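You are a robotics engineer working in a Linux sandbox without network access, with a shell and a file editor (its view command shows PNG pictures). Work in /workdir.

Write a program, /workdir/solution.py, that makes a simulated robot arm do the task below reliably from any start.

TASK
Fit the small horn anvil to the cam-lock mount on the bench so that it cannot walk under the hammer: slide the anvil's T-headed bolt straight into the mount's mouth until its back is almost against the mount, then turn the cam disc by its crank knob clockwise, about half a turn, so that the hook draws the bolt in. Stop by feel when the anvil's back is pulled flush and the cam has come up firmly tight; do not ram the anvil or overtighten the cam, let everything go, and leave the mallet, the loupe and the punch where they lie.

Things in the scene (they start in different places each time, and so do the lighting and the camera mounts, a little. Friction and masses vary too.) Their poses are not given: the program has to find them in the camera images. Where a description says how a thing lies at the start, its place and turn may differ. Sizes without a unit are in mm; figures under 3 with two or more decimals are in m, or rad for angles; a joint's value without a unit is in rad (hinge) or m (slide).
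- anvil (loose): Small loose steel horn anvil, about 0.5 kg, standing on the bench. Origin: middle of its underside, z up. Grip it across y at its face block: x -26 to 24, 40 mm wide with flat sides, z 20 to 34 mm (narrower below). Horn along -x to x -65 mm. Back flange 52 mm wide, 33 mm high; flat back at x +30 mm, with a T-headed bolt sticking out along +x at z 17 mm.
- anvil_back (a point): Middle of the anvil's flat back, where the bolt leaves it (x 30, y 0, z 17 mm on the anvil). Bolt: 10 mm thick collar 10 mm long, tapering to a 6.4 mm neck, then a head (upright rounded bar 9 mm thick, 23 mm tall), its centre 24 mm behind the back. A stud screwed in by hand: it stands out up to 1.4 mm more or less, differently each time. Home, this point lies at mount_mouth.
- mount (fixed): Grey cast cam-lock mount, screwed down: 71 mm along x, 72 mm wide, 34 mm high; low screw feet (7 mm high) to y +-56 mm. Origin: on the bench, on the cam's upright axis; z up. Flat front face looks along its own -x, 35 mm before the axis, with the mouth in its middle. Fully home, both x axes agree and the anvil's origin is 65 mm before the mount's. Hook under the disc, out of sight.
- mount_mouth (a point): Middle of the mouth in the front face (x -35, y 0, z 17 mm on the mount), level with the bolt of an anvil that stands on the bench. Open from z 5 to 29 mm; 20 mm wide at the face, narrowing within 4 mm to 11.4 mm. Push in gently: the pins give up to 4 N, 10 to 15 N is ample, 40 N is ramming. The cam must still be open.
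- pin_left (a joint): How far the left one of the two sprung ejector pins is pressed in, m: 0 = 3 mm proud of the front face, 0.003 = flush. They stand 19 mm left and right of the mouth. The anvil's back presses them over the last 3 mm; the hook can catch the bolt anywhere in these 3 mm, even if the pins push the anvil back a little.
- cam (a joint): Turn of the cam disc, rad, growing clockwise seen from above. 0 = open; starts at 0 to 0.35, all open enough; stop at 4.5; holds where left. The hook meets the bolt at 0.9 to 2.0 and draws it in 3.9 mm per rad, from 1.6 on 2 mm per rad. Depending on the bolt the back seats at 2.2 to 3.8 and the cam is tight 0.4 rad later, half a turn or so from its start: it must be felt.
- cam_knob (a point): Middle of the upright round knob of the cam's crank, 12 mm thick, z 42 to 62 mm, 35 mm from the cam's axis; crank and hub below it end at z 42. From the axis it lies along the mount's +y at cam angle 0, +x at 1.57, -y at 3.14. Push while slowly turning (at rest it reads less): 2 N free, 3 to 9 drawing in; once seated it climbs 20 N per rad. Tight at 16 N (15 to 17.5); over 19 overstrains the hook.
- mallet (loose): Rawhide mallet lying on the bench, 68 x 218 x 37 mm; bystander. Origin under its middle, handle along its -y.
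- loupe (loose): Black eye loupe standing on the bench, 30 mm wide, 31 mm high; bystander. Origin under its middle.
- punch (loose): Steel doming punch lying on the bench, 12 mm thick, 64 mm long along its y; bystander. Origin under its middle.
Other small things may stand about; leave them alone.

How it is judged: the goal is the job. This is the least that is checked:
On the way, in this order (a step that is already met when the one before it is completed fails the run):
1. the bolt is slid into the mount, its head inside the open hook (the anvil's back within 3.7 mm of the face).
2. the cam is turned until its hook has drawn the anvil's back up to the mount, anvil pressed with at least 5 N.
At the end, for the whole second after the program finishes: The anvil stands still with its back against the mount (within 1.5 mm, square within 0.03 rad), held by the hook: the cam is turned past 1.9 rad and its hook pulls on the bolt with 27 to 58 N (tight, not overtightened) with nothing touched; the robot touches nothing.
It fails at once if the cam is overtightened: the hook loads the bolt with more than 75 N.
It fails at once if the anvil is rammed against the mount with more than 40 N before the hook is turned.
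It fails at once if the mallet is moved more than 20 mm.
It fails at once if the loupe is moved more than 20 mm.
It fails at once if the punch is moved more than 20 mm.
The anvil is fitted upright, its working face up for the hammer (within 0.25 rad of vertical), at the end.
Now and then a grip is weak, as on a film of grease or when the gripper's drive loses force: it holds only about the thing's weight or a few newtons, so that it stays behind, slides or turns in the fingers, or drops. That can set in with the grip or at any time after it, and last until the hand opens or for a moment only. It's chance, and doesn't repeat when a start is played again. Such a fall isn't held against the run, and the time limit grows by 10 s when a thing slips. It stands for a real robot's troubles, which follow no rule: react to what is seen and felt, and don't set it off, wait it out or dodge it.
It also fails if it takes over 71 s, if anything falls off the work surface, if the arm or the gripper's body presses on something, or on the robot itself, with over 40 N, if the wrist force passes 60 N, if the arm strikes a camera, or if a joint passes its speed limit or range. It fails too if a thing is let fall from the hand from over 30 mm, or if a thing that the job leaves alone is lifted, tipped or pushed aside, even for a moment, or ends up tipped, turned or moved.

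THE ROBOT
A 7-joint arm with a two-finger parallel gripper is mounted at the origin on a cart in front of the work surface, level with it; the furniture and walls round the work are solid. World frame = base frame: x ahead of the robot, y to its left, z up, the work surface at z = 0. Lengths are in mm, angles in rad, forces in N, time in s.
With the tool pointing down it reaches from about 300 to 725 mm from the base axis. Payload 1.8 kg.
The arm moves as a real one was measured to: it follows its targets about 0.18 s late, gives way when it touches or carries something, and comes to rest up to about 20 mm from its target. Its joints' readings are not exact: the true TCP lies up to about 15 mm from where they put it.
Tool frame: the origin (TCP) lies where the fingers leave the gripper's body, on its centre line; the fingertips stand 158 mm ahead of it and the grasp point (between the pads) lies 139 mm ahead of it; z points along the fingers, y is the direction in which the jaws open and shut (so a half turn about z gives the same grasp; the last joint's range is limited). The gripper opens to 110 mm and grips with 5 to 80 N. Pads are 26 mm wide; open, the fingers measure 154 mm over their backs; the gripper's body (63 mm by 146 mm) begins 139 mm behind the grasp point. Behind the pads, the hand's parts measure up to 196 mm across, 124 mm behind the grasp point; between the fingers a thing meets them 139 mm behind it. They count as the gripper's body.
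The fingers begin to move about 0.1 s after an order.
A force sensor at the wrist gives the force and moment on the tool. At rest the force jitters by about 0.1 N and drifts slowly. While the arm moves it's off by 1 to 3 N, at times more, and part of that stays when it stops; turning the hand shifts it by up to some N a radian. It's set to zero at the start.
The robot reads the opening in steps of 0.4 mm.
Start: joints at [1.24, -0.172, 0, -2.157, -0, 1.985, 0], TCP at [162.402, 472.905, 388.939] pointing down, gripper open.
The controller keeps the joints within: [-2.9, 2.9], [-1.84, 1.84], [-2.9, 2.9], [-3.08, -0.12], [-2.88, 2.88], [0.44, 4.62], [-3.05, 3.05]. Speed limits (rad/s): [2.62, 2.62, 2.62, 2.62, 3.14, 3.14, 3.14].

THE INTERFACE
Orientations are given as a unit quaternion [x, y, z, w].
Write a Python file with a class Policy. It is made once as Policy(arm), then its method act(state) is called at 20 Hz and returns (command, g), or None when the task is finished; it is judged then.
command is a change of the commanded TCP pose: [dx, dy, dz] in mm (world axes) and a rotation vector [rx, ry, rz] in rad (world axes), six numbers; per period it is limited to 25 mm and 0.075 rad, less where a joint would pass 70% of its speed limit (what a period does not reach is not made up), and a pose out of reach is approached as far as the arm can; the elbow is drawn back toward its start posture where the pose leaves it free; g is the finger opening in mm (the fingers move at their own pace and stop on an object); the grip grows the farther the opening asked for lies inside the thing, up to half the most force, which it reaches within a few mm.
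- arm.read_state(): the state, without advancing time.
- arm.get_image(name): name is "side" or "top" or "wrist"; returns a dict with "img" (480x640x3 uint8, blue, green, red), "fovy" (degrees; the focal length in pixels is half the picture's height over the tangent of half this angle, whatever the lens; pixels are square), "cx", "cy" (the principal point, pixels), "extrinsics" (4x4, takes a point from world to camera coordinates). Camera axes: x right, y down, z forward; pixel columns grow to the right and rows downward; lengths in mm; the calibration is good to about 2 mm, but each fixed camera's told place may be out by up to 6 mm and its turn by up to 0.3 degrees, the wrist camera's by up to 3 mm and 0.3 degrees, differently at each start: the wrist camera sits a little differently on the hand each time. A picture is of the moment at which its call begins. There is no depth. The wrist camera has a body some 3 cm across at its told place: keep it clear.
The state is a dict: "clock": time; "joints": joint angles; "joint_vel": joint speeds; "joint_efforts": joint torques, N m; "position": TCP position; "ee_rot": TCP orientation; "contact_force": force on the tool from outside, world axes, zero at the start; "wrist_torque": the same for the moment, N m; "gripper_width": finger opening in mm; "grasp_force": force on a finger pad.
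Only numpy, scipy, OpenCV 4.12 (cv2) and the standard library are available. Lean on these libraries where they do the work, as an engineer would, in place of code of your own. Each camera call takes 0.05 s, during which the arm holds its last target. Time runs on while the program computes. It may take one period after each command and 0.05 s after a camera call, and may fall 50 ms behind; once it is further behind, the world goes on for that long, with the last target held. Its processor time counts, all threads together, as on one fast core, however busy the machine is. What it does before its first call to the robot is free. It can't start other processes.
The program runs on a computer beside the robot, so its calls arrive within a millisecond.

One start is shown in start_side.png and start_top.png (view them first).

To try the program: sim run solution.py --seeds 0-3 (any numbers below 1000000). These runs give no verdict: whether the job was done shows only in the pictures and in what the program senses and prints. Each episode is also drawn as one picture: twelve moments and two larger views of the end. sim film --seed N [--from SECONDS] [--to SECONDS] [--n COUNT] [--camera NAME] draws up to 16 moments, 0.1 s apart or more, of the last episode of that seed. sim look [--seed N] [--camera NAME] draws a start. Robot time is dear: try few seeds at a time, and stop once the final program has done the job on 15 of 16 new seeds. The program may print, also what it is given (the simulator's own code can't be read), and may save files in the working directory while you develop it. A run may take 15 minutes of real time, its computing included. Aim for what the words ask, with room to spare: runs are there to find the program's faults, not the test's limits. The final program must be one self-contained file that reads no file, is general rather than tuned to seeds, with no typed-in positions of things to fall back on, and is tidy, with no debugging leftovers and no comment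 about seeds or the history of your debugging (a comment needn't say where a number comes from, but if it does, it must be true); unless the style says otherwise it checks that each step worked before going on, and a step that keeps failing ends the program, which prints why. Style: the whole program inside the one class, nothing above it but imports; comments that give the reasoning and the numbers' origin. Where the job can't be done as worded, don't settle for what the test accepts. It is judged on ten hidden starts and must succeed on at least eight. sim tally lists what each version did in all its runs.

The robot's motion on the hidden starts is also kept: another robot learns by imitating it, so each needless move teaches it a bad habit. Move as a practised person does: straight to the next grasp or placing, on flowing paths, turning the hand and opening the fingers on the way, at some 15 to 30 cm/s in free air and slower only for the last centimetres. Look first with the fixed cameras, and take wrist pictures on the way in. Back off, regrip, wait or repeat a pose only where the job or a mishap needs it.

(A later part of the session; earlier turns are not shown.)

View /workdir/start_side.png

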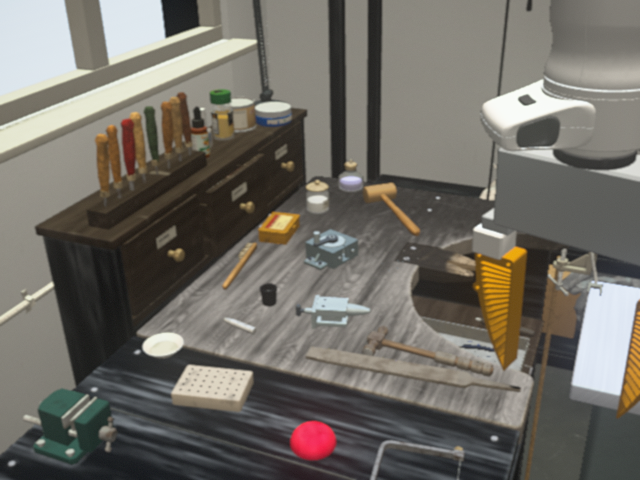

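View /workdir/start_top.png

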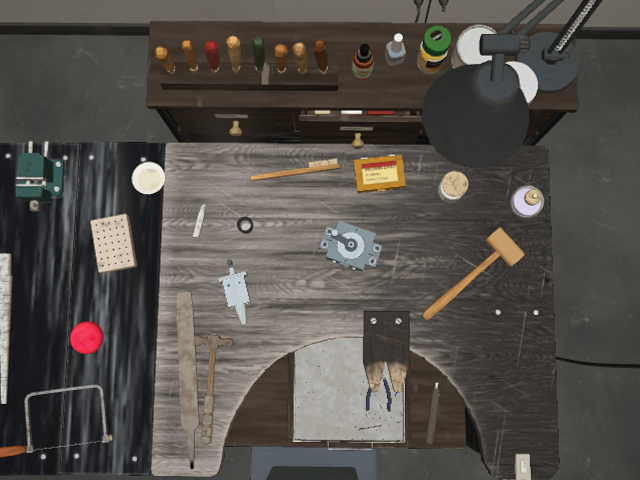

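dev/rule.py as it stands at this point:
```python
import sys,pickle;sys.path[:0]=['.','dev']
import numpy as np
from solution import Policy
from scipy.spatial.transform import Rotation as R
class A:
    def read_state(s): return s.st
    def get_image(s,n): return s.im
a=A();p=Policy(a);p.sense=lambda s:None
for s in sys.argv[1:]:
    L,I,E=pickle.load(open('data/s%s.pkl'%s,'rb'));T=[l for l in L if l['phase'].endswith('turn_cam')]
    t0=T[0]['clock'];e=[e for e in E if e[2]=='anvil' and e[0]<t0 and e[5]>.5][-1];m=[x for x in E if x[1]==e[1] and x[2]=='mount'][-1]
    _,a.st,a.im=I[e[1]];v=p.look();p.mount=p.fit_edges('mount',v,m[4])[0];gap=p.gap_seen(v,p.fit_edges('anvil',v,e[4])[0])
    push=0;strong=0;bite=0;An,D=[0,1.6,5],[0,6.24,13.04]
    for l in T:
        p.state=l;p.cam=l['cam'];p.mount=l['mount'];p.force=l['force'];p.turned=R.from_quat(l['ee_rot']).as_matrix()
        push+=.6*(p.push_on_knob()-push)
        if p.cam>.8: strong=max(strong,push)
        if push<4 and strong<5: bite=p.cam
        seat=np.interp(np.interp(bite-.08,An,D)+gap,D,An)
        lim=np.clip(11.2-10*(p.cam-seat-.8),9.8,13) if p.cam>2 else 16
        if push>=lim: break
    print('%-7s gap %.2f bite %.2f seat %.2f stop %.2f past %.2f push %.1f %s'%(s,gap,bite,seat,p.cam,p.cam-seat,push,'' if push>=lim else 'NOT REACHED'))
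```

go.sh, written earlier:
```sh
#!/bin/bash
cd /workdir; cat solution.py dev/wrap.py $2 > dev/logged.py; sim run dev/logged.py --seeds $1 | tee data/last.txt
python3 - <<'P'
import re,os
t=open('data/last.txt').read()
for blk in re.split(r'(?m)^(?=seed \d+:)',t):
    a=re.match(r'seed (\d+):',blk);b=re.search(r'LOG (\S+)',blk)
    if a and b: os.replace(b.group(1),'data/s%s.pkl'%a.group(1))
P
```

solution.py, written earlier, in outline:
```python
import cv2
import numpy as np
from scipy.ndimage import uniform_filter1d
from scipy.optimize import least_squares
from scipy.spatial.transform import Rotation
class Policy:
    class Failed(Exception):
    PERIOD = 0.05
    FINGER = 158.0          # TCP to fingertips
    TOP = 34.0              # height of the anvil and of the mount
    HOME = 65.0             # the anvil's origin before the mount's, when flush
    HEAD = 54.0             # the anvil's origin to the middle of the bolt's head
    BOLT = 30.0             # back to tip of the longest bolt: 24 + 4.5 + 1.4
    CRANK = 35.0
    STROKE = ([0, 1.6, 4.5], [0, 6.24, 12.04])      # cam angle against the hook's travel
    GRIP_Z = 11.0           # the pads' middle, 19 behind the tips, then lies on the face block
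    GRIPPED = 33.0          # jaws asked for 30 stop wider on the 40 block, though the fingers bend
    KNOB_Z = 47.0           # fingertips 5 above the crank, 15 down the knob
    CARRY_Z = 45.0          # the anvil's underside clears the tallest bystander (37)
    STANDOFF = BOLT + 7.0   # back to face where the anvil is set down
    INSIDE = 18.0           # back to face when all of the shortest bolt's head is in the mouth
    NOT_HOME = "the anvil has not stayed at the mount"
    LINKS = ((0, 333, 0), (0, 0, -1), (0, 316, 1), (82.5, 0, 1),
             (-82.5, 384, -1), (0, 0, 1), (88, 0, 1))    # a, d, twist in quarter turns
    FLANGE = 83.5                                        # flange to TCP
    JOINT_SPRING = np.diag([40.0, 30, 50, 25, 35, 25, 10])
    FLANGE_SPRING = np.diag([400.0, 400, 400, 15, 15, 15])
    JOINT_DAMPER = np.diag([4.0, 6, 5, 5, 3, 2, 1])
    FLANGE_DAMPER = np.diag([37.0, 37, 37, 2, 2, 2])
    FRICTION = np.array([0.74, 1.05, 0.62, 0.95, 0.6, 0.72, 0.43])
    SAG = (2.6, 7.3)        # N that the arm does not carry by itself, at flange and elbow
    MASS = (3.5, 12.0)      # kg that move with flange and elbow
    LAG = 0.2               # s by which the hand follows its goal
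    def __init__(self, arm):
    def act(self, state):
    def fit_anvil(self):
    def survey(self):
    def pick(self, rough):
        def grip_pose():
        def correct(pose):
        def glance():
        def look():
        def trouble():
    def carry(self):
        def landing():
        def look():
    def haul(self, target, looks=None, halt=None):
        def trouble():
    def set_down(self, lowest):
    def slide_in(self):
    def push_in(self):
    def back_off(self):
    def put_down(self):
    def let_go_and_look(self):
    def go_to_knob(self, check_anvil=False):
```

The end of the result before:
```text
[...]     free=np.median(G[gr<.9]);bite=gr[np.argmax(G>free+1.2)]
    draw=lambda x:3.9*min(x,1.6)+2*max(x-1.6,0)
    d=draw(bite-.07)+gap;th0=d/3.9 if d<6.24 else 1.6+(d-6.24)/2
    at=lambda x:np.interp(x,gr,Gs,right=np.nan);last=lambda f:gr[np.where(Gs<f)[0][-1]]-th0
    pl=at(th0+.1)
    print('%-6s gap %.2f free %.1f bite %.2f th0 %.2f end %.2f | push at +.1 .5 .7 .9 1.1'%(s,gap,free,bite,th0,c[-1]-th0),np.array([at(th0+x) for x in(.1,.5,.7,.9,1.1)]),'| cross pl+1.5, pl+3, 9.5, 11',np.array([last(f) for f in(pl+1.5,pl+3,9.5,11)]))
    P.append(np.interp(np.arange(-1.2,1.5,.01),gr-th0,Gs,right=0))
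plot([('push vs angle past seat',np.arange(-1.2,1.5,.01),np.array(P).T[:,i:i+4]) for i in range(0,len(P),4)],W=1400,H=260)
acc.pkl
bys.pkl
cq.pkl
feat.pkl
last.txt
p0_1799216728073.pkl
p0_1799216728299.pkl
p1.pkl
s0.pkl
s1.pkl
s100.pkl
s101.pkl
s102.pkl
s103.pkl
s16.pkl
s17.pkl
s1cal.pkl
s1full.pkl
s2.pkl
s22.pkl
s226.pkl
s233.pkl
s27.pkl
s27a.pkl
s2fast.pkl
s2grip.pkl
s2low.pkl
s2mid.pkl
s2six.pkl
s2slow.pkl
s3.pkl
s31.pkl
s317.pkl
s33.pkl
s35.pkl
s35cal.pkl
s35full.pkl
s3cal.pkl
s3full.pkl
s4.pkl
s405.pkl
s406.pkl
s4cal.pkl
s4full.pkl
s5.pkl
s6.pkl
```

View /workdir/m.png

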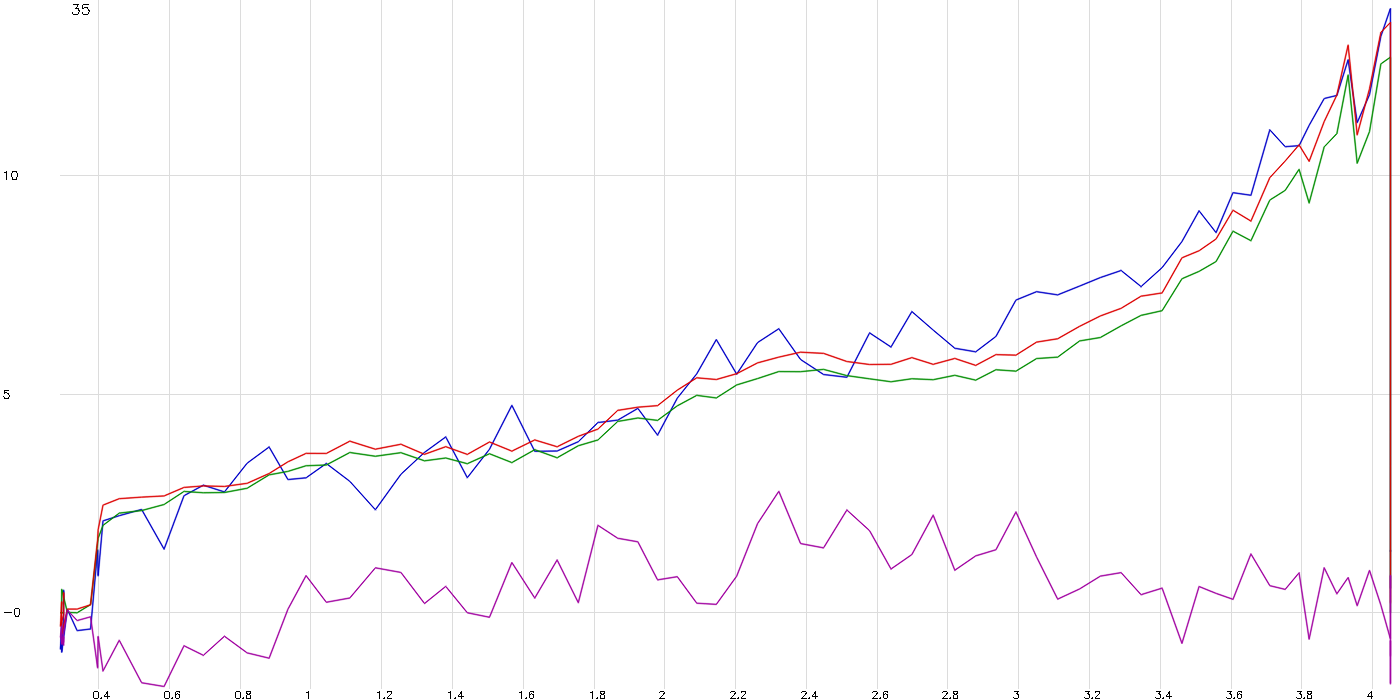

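```bash
cd /workdir && python3 - <<'EOF'
import sys,pickle;sys.path[:0]=['.','dev']
import numpy as np
from solution import Policy
np.set_printoptions(precision=2,suppress=True,linewidth=200)
class A:
    def read_state(s): return s.st
    def get_image(s,n): return s.im
a=A();p=Policy(a);p.sense=lambda s:None
for s in ['35full','35cal','3full','1full']:
    L,I,E=pickle.load(open('data/s%s.pkl'%s,'rb'))
    T=[l for l in L if l['phase'].endswith('turn_cam')]
    print(s,'end cam %.2f'%T[-1]['cam'],'2g',np.array([2*l['grasp_force'] for l in T[-4:]]), 'max cam %.2f'%max(l['cam'] for l in L))
    t=np.array([l['clock'] for l in L]);o=[]
    for k,(n,st,im) in enumerate(I):
        es=[e for e in E if e[1]==k and e[5]>.5]
        m=[e for e in es if e[2]=='mount'];h=[e for e in es if e[2] in('held','anvil')]
        if m and h and st['clock']>7:
            a.st,a.im=st,im;v=p.look();p.mount=p.fit_edges('mount',v,m[-1][4])[0]
            an=p.fit_edges(h[-1][2],v,h[-1][4])[0]
            l=L[min(np.searchsorted(t,st['clock']),len(L)-1)]
            o.append('t%.1f F%.0f g%.2f dz%.1f'%(st['clock'],l['force']@p.heading(p.mount[3]),p.gap_seen(v,an),an[2]-p.mount[2]))
    print(' | '.join(o))
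EOF
python3 dev/knee.py 35 35cal 3cal 1cal 4cal 2 27 406; python3 dev/rule.py 35 35cal 3cal 1cal 4cal 27
```

```text
35full end cam 4.31 2g [11.44  5.54  3.34  1.78] max cam 4.31
t8.6 F-3 g1.26 dz-0.8 | t9.1 F-0 g3.00 dz-3.9 | t16.6 F1 g-0.11 dz-1.0
35cal end cam 3.68 2g [9.56 7.   3.68 0.01] max cam 3.70
t8.6 F-3 g1.43 dz-0.6 | t9.1 F-0 g3.11 dz-4.0 | t15.2 F0 g-0.09 dz-2.1 | t18.6 F-0 g0.13 dz-1.1 | t18.9 F6 g0.19 dz-1.5 | t19.1 F14 g0.26 dz-1.5 | t19.4 F22 g0.34 dz-1.4 | t19.8 F29 g0.27 dz-1.9 | t20.1 F34 g0.43 dz-2.4 | t20.4 F39 g0.63 dz-2.2 | t20.6 F43 g0.70 dz-2.1 | t20.9 F47 g0.83 dz-2.3 | t21.2 F51 g0.97 dz-2.4 | t21.6 F51 g1.03 dz-1.9 | t21.9 F43 g0.84 dz-1.7 | t22.1 F36 g0.54 dz-1.9 | t22.4 F28 g0.47 dz-1.9 | t22.8 F21 g0.46 dz-2.3 | t23.1 F11 g0.21 dz-2.1 | t23.4 F0 g0.24 dz-1.2
3full end cam 3.48 2g [13.12  8.03  3.    1.28] max cam 3.48
t7.1 F-5 g1.85 dz-1.0 | t7.6 F-0 g1.48 dz-2.0 | t14.6 F0 g-0.19 dz-2.8
1full end cam 3.40 2g [16.58 13.41 15.25 16.5 ] max cam 3.42
t7.2 F-6 g0.02 dz-1.0 | t7.9 F-0 g0.09 dz-0.6
35     gap 3.29 free 2.8 bite 1.81 th0 3.38 end 0.67 | push at +.1 .5 .7 .9 1.1 [ 7.66 10.77   nan   nan   nan] | cross pl+1.5, pl+3, 9.5, 11 [0.31 0.48 0.35 0.53]
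35cal  gap 3.11 free 2.8 bite 1.86 th0 3.34 end 0.33 | push at +.1 .5 .7 .9 1.1 [ 7. nan nan nan nan] | cross pl+1.5, pl+3, 9.5, 11 [0.3  0.33 0.33 0.33]
3cal   gap 0.90 free 2.5 bite 2.01 th0 2.39 end 0.47 | push at +.1 .5 .7 .9 1.1 [8.31  nan  nan  nan  nan] | cross pl+1.5, pl+3, 9.5, 11 [0.46 0.46 0.46 0.46]
1cal   gap 0.79 free 2.7 bite 1.97 th0 2.30 end 0.51 | push at +.1 .5 .7 .9 1.1 [6.66 7.75  nan  nan  nan] | cross pl+1.5, pl+3, 9.5, 11 [0.5 0.5 0.5 0.5]
4cal   gap 2.33 free 2.5 bite 1.56 th0 2.55 end 0.47 | push at +.1 .5 .7 .9 1.1 [5.49  nan  nan  nan  nan] | cross pl+1.5, pl+3, 9.5, 11 [0.47 0.47 0.47 0.47]
35      gap 3.29 bite 1.81 seat 3.37 stop 4.05 past 0.68 push 2.7 NOT REACHED
35cal   gap 3.11 bite 1.87 seat 3.35 stop 3.68 past 0.33 push 2.2 NOT REACHED
3cal    gap 0.90 bite 2.01 seat 2.38 stop 2.86 past 0.48 push 2.2 NOT REACHED
1cal    gap 0.79 bite 1.98 seat 2.29 stop 2.81 past 0.52 push 1.6 NOT REACHED
4cal    gap 2.33 bite 1.59 seat 2.59 stop 3.03 past 0.44 push 1.5 NOT REACHED
27      gap 1.77 bite 1.43 seat 1.99 stop 2.72 past 0.73 push 12.0 
Traceback (most recent call last):
  File "/workdir/dev/knee.py", line 22, in <module>
    print('%-6s gap %.2f free %.1f bite %.2f th0 %.2f end %.2f | push at +.1 .5 .7 .9 1.1'%(s,gap,free,bite,th0,c[-1]-th0),np.array([at(th0+x) for x in(.1,.5,.7,.9,1.1)]),'| cross pl+1.5, pl+3, 9.5, 11',np.array([last(f) for f in(pl+1.5,pl+3,9.5,11)]))
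                                                                                                                                                                                                                     ~~~~^^^
  File "/workdir/dev/knee.py", line 20, in <lambda>
    at=lambda x:np.interp(x,gr,Gs,right=np.nan);last=lambda f:gr[np.where(Gs<f)[0][-1]]-th0
                                                                 ~~~~~~~~~~~~~~~~~^^^^
IndexError: index -1 is out of bounds for axis 0 with size 0
```

```bash
cd /workdir && cp data/s2.pkl data/s2old.pkl; dev/go.sh 2 dev/inj_drop.py && python3 dev/show.py 2 | head -60
```

```text
seed 2: ran (18.59 s, 0.54 s of it while the program computed)
  peaks (forces smoothed over 0.04 s; joint_speed as a share of its limit): {'wrist_N': 22.49, 'joint_speed': 0.44}
  printed:
    Taking a new grip: the anvil has left the hand
    10.34 gap 1.16  yaw -0.001 cam 0.18
    10.84 gap 0.97  yaw -0.003 cam 0.24
    Turned with 10.5 N to 0.92 rad past closing.
    17.19 gap -0.15  yaw -0.003 cam 3.84
    The cam is tight at 3.84 rad and the gap is -0.1 mm.
    bite 2.45 peak 11.2 LOG data/r_1799223710038.pkl t=17.2
seed 2 drawn, picture: /workdir/pics/film_58_2.png
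1 run
0.64 pick/travel [162.17 472.24 226.4    1.24] held None
3.29 pick/wait [555.04 158.14  16.71   0.52] held None
3.59 carry/haul/travel [554.26 159.93  15.89   0.52] held [ -0.08   0.   -10.47  -0.  ]
4.94 let_go_and_look/open_hand/wait [546.73  -1.23  51.86   0.13] held [  0.11  -0.1  -10.18  -0.  ]
5.14 let_go_and_look/travel [544.33   7.72  37.27   0.13] held [  0.11  -0.1  -10.18  -0.  ]
5.79 let_go_and_look/wait [548.23  -1.92  78.75   0.13] held [  0.11  -0.1  -10.18  -0.  ]
5.99 let_go_and_look [547.44  -1.88  83.14   0.13] held [  0.11  -0.1  -10.18  -0.  ]
6.04 pick/travel [547.42  -1.7   83.09   0.13] held [  0.11  -0.1  -10.18  -0.  ]
6.79 pick/settle/wait [530.59 -10.55  21.75  -0.07] held [  0.11  -0.1  -10.18  -0.  ]
6.89 pick/wait [529.29 -11.53  16.72  -0.07] held [  0.11  -0.1  -10.18  -0.  ]
7.19 carry/haul/travel [528.97 -10.05  15.31  -0.07] held [  1.2    0.   -10.31   0.01]
8.14 carry/set_down [537.54   1.4   21.78   0.13] held [  1.36   0.   -10.21   0.01]
8.59 slide_in/push_in [538.1    1.99  15.55   0.13] held [  1.17   0.07 -10.39   0.01]
10.34 slide_in/open_hand/wait [575.27   7.32  15.91   0.12] held [  0.95  -0.03 -10.89   0.01]
10.54 go_to_knob/travel [575.12   7.55  16.11   0.12] held [  0.95  -0.03 -10.89   0.01]
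12.19 go_to_knob/settle/wait [644.    50.74  60.53   1.46] held [  0.95  -0.03 -10.89   0.01]
12.24 turn_cam/wait [643.15  50.93  56.71   1.46] held [  0.95  -0.03 -10.89   0.01]
12.34 turn_cam [642.69  50.99  53.64   1.46] held [  0.95  -0.03 -10.89   0.01]
16.29 turn_cam/open_hand/wait [623.25 -13.63  54.47  -2.15] held [  0.95  -0.03 -10.89   0.01]
16.49 leave_knob/travel [622.38 -14.39  53.24  -2.15] held [  0.95  -0.03 -10.89   0.01]
16.99 leave_knob/wait [623.28 -13.45  81.58  -2.13] held [  0.95  -0.03 -10.89   0.01]
17.19  [623.19 -13.44  87.65  -2.13] held [  0.95  -0.03 -10.89   0.01]
  2.99 im3 anvil [554.04 160.16   5.2 ] 0.523 share 1.00 moved [-0.    1.37  5.2 ]
  3.59 im4 held [554.05 159.98   5.45] 0.524 share 1.00 moved [-0.1   0.02  0.24]
  4.39 im5 held [552.43 103.74  51.43] 0.315 share 1.00 moved [ 0.17 -0.09  0.28]
  4.39 im5 mount [642.52  14.72   8.91] 0.131 share 0.78 moved [-2.32 -1.29  3.71]
  4.69 im6 held [547.05  39.41  52.77] 0.184 share 1.00 moved [0.05 0.04 0.01]
  4.69 im6 mount [642.    14.38   7.73] 0.131 share 0.79 moved [-0.52 -0.34 -1.19]
  5.99 im7 mount [641.83  14.06   6.4 ] 0.129 share 0.93 moved [-0.17 -0.32 -1.33]
  5.99 im7 anvil [546.34   0.29  11.43] 0.186 share 0.17 moved [-0.39  1.52  6.23]
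  5.99 im7 anvil [530.98 -10.53   5.83] -0.070 share 1.00 moved [0.52 0.12 0.62]
  6.54 im8 anvil [530.4   -9.85   4.84] -0.071 share 1.00 moved [-0.58  0.68 -0.98]
  7.19 im9 held [530.16 -10.17   5.01] -0.063 share 1.00 moved [-0.22 -0.05  0.17]
  7.29 im10 held [530.13 -10.2    4.89] -0.063 share 1.00 moved [-0.04 -0.02 -0.11]
  7.29 im10 mount [641.14  16.64   5.34] 0.133 share 0.92 moved [-0.69  2.58 -1.06]
  7.59 im11 held [530.33  -8.73  20.63] -0.017 share 1.00 moved [0.21 0.02 0.21]
  7.59 im11 mount [641.54  16.39   6.29] 0.134 share 0.92 moved [ 0.4  -0.25  0.95]
  8.59 im12 mount [641.54  16.26   6.21] 0.133 share 0.93 moved [ 0.   -0.13 -0.08]
  8.59 im12 held [538.99   2.09   5.1 ] 0.136 share 1.00 moved [-0.2   0.05 -0.18]
  10.34 im13 mount [641.86  15.75   6.4 ] 0.131 share 0.74 moved [ 0.32 -0.52  0.19]
  10.34 im13 held [575.9    7.39   5.07] 0.130 share 1.00 moved [-0.21 -0.13 -0.5 ]
  10.84 im14 mount [641.63  15.62   6.6 ] 0.131 share 0.74 moved [-0.23 -0.12  0.19]
  10.84 im14 anvil [575.86   7.47   5.37] 0.128 share 1.00 moved [-0.33  0.44 -1.22]
  17.19 im15 mount [643.24  14.7    7.39] 0.132 share 0.95 moved [ 1.6  -0.92  0.79]
  17.19 im15 anvil [579.2    7.63   4.77] 0.130 share 1.00 moved [ 1.39  1.65 -2.61]
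```

```bash
cd /workdir && md5sum solution.py && sim run solution.py --seeds 408-411
```

```text
a876bce031316d3c52779e672853a2a6  solution.py
seed 408: ran (14.51 s, 0.56 s of it while the program computed)
  peaks (forces smoothed over 0.04 s; joint_speed as a share of its limit): {'wrist_N': 11.41, 'joint_speed': 0.45}
  printed:
    Turned with 11.3 N to 0.80 rad past closing.
    The cam is tight at 2.98 rad and the gap is -0.1 mm.
seed 409: ran (15.95 s, 0.6 s of it while the program computed)
  peaks (forces smoothed over 0.04 s; joint_speed as a share of its limit): {'wrist_N': 12.14, 'joint_speed': 0.43}
  printed:
    Turned with 11.7 N to 0.86 rad past closing.
    The cam is tight at 3.98 rad and the gap is -0.1 mm.
seed 410: ran (15.87 s, 0.52 s of it while the program computed)
  peaks (forces smoothed over 0.04 s; joint_speed as a share of its limit): {'wrist_N': 11.17, 'joint_speed': 0.43}
  printed:
    Turned with 11.2 N to 0.82 rad past closing.
    The cam is tight at 3.60 rad and the gap is -0.2 mm.
seed 411: ran (15.67 s, 0.57 s of it while the program computed)
  peaks (forces smoothed over 0.04 s; joint_speed as a share of its limit): {'wrist_N': 11.44, 'joint_speed': 0.45}
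  printed:
    Turned with 10.9 N to 0.85 rad past closing.
    The cam is tight at 3.00 rad and the gap is -0.1 mm.
seed 408 drawn, picture: /workdir/pics/film_62_408.png
seed 409 drawn, picture: /workdir/pics/film_62_409.png
seed 410 drawn, picture: /workdir/pics/film_62_410.png
seed 411 drawn, picture: /workdir/pics/film_62_411.png
4 run
```

View /workdir/pics/film_62_409.png

```bash
cd /workdir && sim run solution.py --seeds 412-415
```

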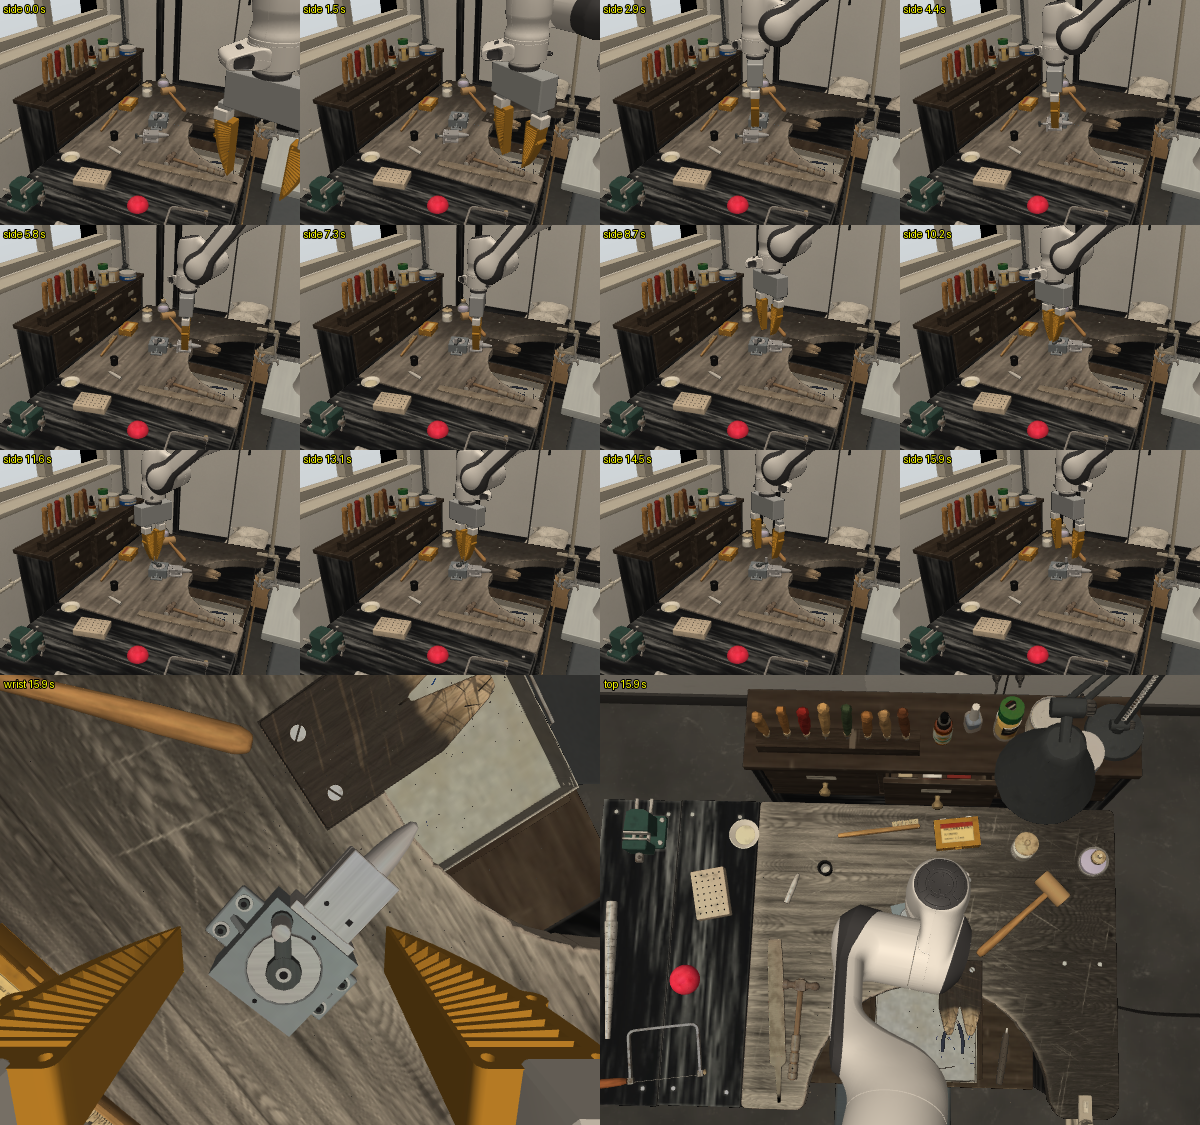

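```text
seed 412: ran (15.72 s, 0.57 s of it while the program computed)
  peaks (forces smoothed over 0.04 s; joint_speed as a share of its limit): {'wrist_N': 11.99, 'joint_speed': 0.45}
  printed:
    Turned with 11.2 N to 0.83 rad past closing.
    The cam is tight at 3.32 rad and the gap is -0.2 mm.
seed 413: ran (15.53 s, 0.58 s of it while the program computed)
  peaks (forces smoothed over 0.04 s; joint_speed as a share of its limit): {'wrist_N': 11.32, 'joint_speed': 0.44}
  printed:
    Turned with 11.0 N to 0.83 rad past closing.
    The cam is tight at 3.50 rad and the gap is -0.1 mm.
seed 414: ran (15.46 s, 0.56 s of it while the program computed)
  peaks (forces smoothed over 0.04 s; joint_speed as a share of its limit): {'wrist_N': 11.32, 'joint_speed': 0.44}
  printed:
    Turned with 11.4 N to 0.86 rad past closing.
    The cam is tight at 3.36 rad and the gap is -0.1 mm.
seed 415: ran (14.9 s, 0.55 s of it while the program computed)
  peaks (forces smoothed over 0.04 s; joint_speed as a share of its limit): {'wrist_N': 11.39, 'joint_speed': 0.44}
  printed:
    Turned with 10.8 N to 0.89 rad past closing.
    The cam is tight at 2.90 rad and the gap is -0.1 mm.
seed 412 drawn, picture: /workdir/pics/film_66_412.png
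seed 413 drawn, picture: /workdir/pics/film_66_413.png
seed 414 drawn, picture: /workdir/pics/film_66_414.png
seed 415 drawn, picture: /workdir/pics/film_66_415.png
4 run
```

```bash
cd /workdir && sim run solution.py --seeds 416-419
```

```text
seed 416: ran (15.62 s, 0.57 s of it while the program computed)
  peaks (forces smoothed over 0.04 s; joint_speed as a share of its limit): {'wrist_N': 11.76, 'joint_speed': 0.45}
  printed:
    Turned with 11.4 N to 0.80 rad past closing.
    The cam is tight at 3.52 rad and the gap is -0.1 mm.
seed 417: ran (15.64 s, 0.64 s of it while the program computed)
  peaks (forces smoothed over 0.04 s; joint_speed as a share of its limit): {'wrist_N': 12.71, 'joint_speed': 0.44}
  printed:
    Turned with 11.8 N to 0.75 rad past closing.
    The cam is tight at 3.14 rad and the gap is -0.1 mm.
seed 418: ran (15.7 s, 0.55 s of it while the program computed)
  peaks (forces smoothed over 0.04 s; joint_speed as a share of its limit): {'wrist_N': 11.04, 'joint_speed': 0.43}
  printed:
    Turned with 10.7 N to 0.86 rad past closing.
    The cam is tight at 3.04 rad and the gap is -0.1 mm.
seed 419: ran (16.25 s, 0.55 s of it while the program computed)
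  peaks (forces smoothed over 0.04 s; joint_speed as a share of its limit): {'wrist_N': 12.33, 'joint_speed': 0.44}
  printed:
    Turned with 12.1 N to 0.71 rad past closing.
    The cam is tight at 3.38 rad and the gap is -0.1 mm.
seed 416 drawn, picture: /workdir/pics/film_70_416.png
seed 417 drawn, picture: /workdir/pics/film_70_417.png
seed 418 drawn, picture: /workdir/pics/film_70_418.png
seed 419 drawn, picture: /workdir/pics/film_70_419.png
4 run
```

```bash
cd /workdir && sim run solution.py --seeds 420-423; sim tally | tail -6; md5sum solution.py
```

```text
seed 420: ran (14.92 s, 0.57 s of it while the program computed)
  peaks (forces smoothed over 0.04 s; joint_speed as a share of its limit): {'wrist_N': 11.35, 'joint_speed': 0.52}
  printed:
    Turned with 11.3 N to 0.87 rad past closing.
    The cam is tight at 3.10 rad and the gap is -0.0 mm.
seed 421: ran (16.31 s, 0.56 s of it while the program computed)
  peaks (forces smoothed over 0.04 s; joint_speed as a share of its limit): {'wrist_N': 11.19, 'joint_speed': 0.44}
  printed:
    Turned with 10.9 N to 0.86 rad past closing.
    The cam is tight at 3.44 rad and the gap is -0.2 mm.
seed 422: ran (16.05 s, 0.6 s of it while the program computed)
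  peaks (forces smoothed over 0.04 s; joint_speed as a share of its limit): {'wrist_N': 10.79, 'joint_speed': 0.44}
  printed:
    Turned with 10.7 N to 0.87 rad past closing.
    The cam is tight at 3.84 rad and the gap is -0.4 mm.
seed 423: ran (18.13 s, 0.58 s of it while the program computed)
  peaks (forces smoothed over 0.04 s; joint_speed as a share of its limit): {'wrist_N': 12.03, 'joint_speed': 0.42}
  printed:
    Taking a new grip: the anvil has left the hand
    Turned with 11.2 N to 0.82 rad past closing.
    The cam is tight at 3.06 rad and the gap is -0.1 mm.
seed 420 drawn, picture: /workdir/pics/film_74_420.png
seed 421 drawn, picture: /workdir/pics/film_74_421.png
seed 422 drawn, picture: /workdir/pics/film_74_422.png
seed 423 drawn, picture: /workdir/pics/film_74_423.png
4 run
version 30, solution.py: 8 runs, on seeds 400-407; peak wrist force 12 N, highest fall 0 mm, largest shift of a thing to be left alone 0 mm
version 31, dev/logged.py: 2 runs, on seeds 405-406; peak wrist force 12 N, highest fall 0 mm, largest shift of a thing to be left alone 0 mm
version 32, dev/logged.py: 1 runs, on seeds 406; peak wrist force 12 N, highest fall 0 mm, largest shift of a thing to be left alone 0 mm
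version 33, dev/logged.py: 2 runs, on seeds 35,406; peak wrist force 13 N, highest fall 0 mm, largest shift of a thing to be left alone 0 mm
version 34, dev/logged.py: 1 runs, on seeds 2; peak wrist force 22 N, highest fall 32 mm, largest shift of a thing to be left alone 0 mm
version 35, solution.py as it stands: 16 runs, on seeds 408-423; peak wrist force 13 N, highest fall 0 mm, largest shift of a thing to be left alone 0 mm
a876bce031316d3c52779e672853a2a6  solution.py
```

View /workdir/pics/film_74_423.png

```bash
cd /workdir && python3 - <<'EOF'
import cv2,glob,numpy as np
o=[]
for s in range(408,424):
    f=sorted(glob.glob('pics/film_*_%d.png'%s))[-1];i=cv2.imread(f)[675:,:600]
    i=cv2.resize(i,(480,360),interpolation=cv2.INTER_AREA);cv2.putText(i,str(s),(400,25),0,.8,(0,255,0),2);o.append(i)
cv2.imwrite('m.png',np.vstack([np.hstack(o[k:k+4]) for k in range(0,16,4)]))
EOF
awk 'length>100' solution.py; python3 -m pyflakes solution.py; grep -n -i "seed\|debug\|open(" solution.py
```

View /workdir/m.png

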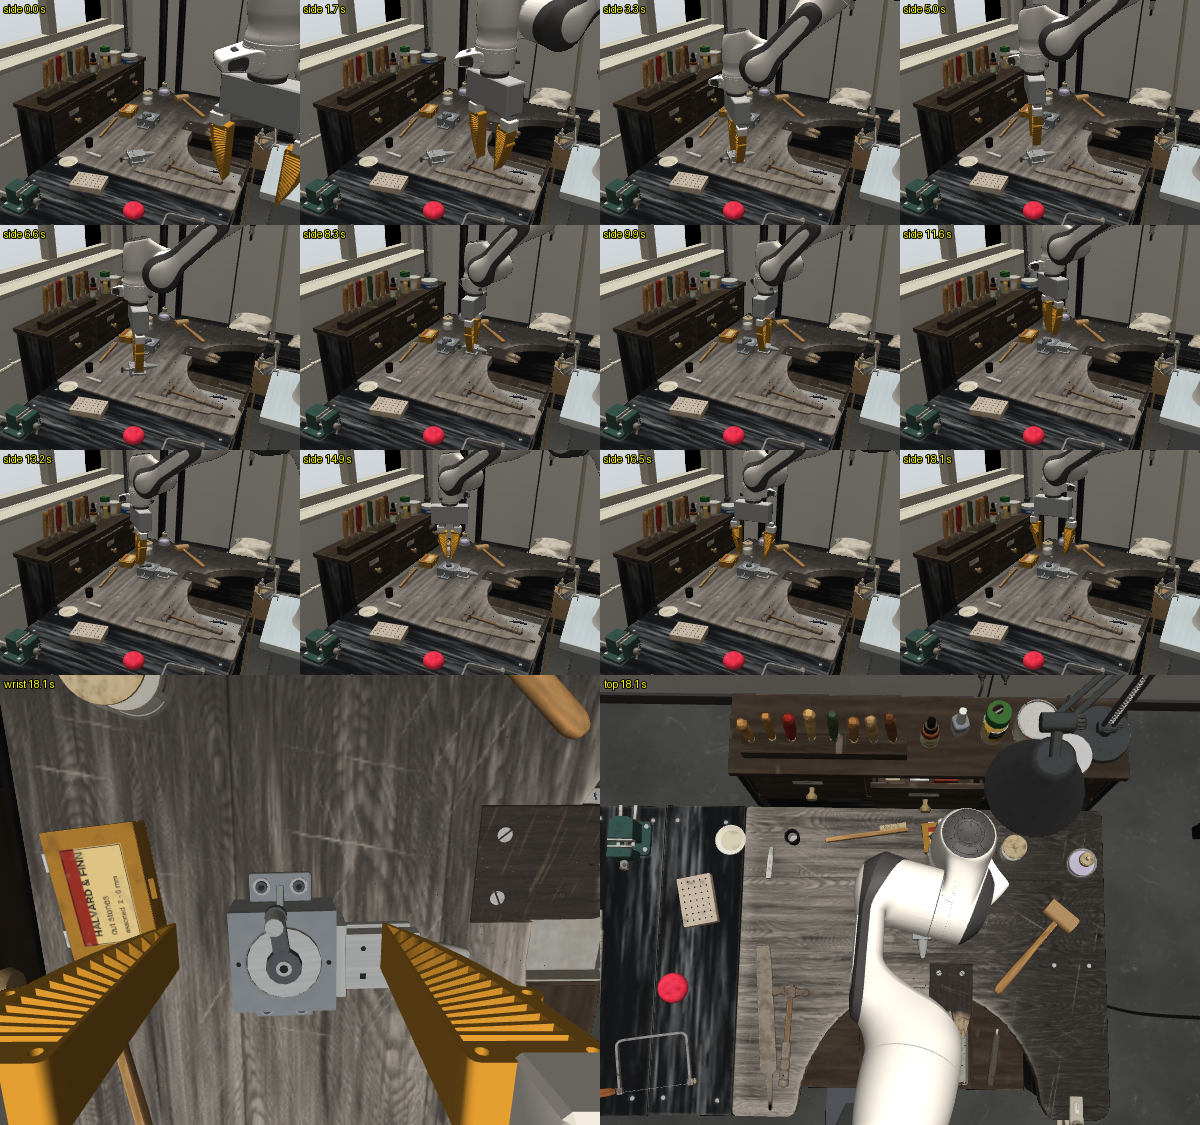

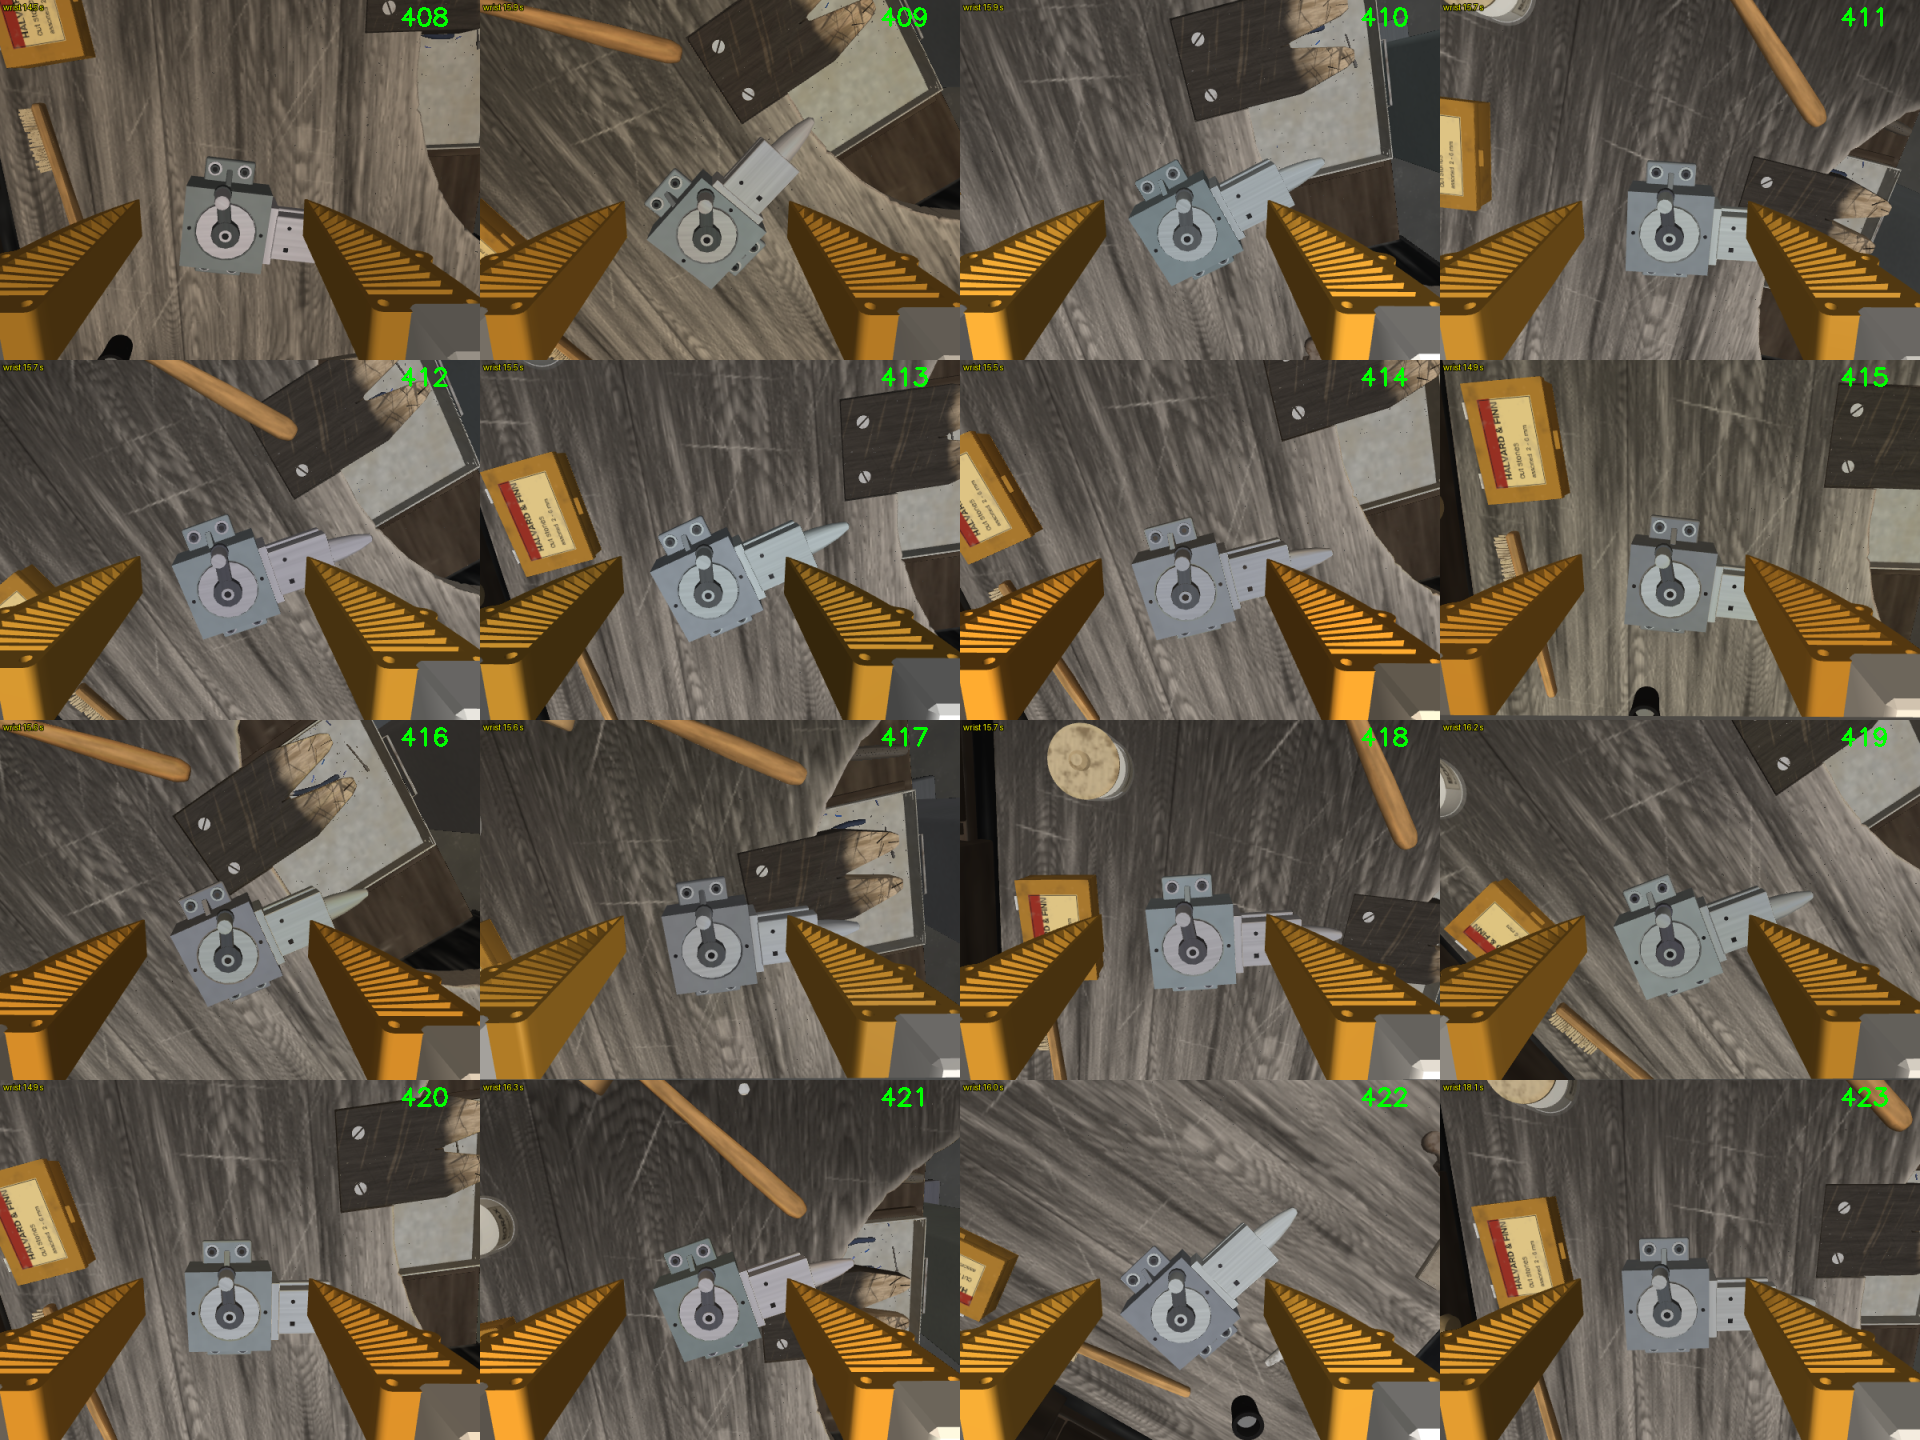

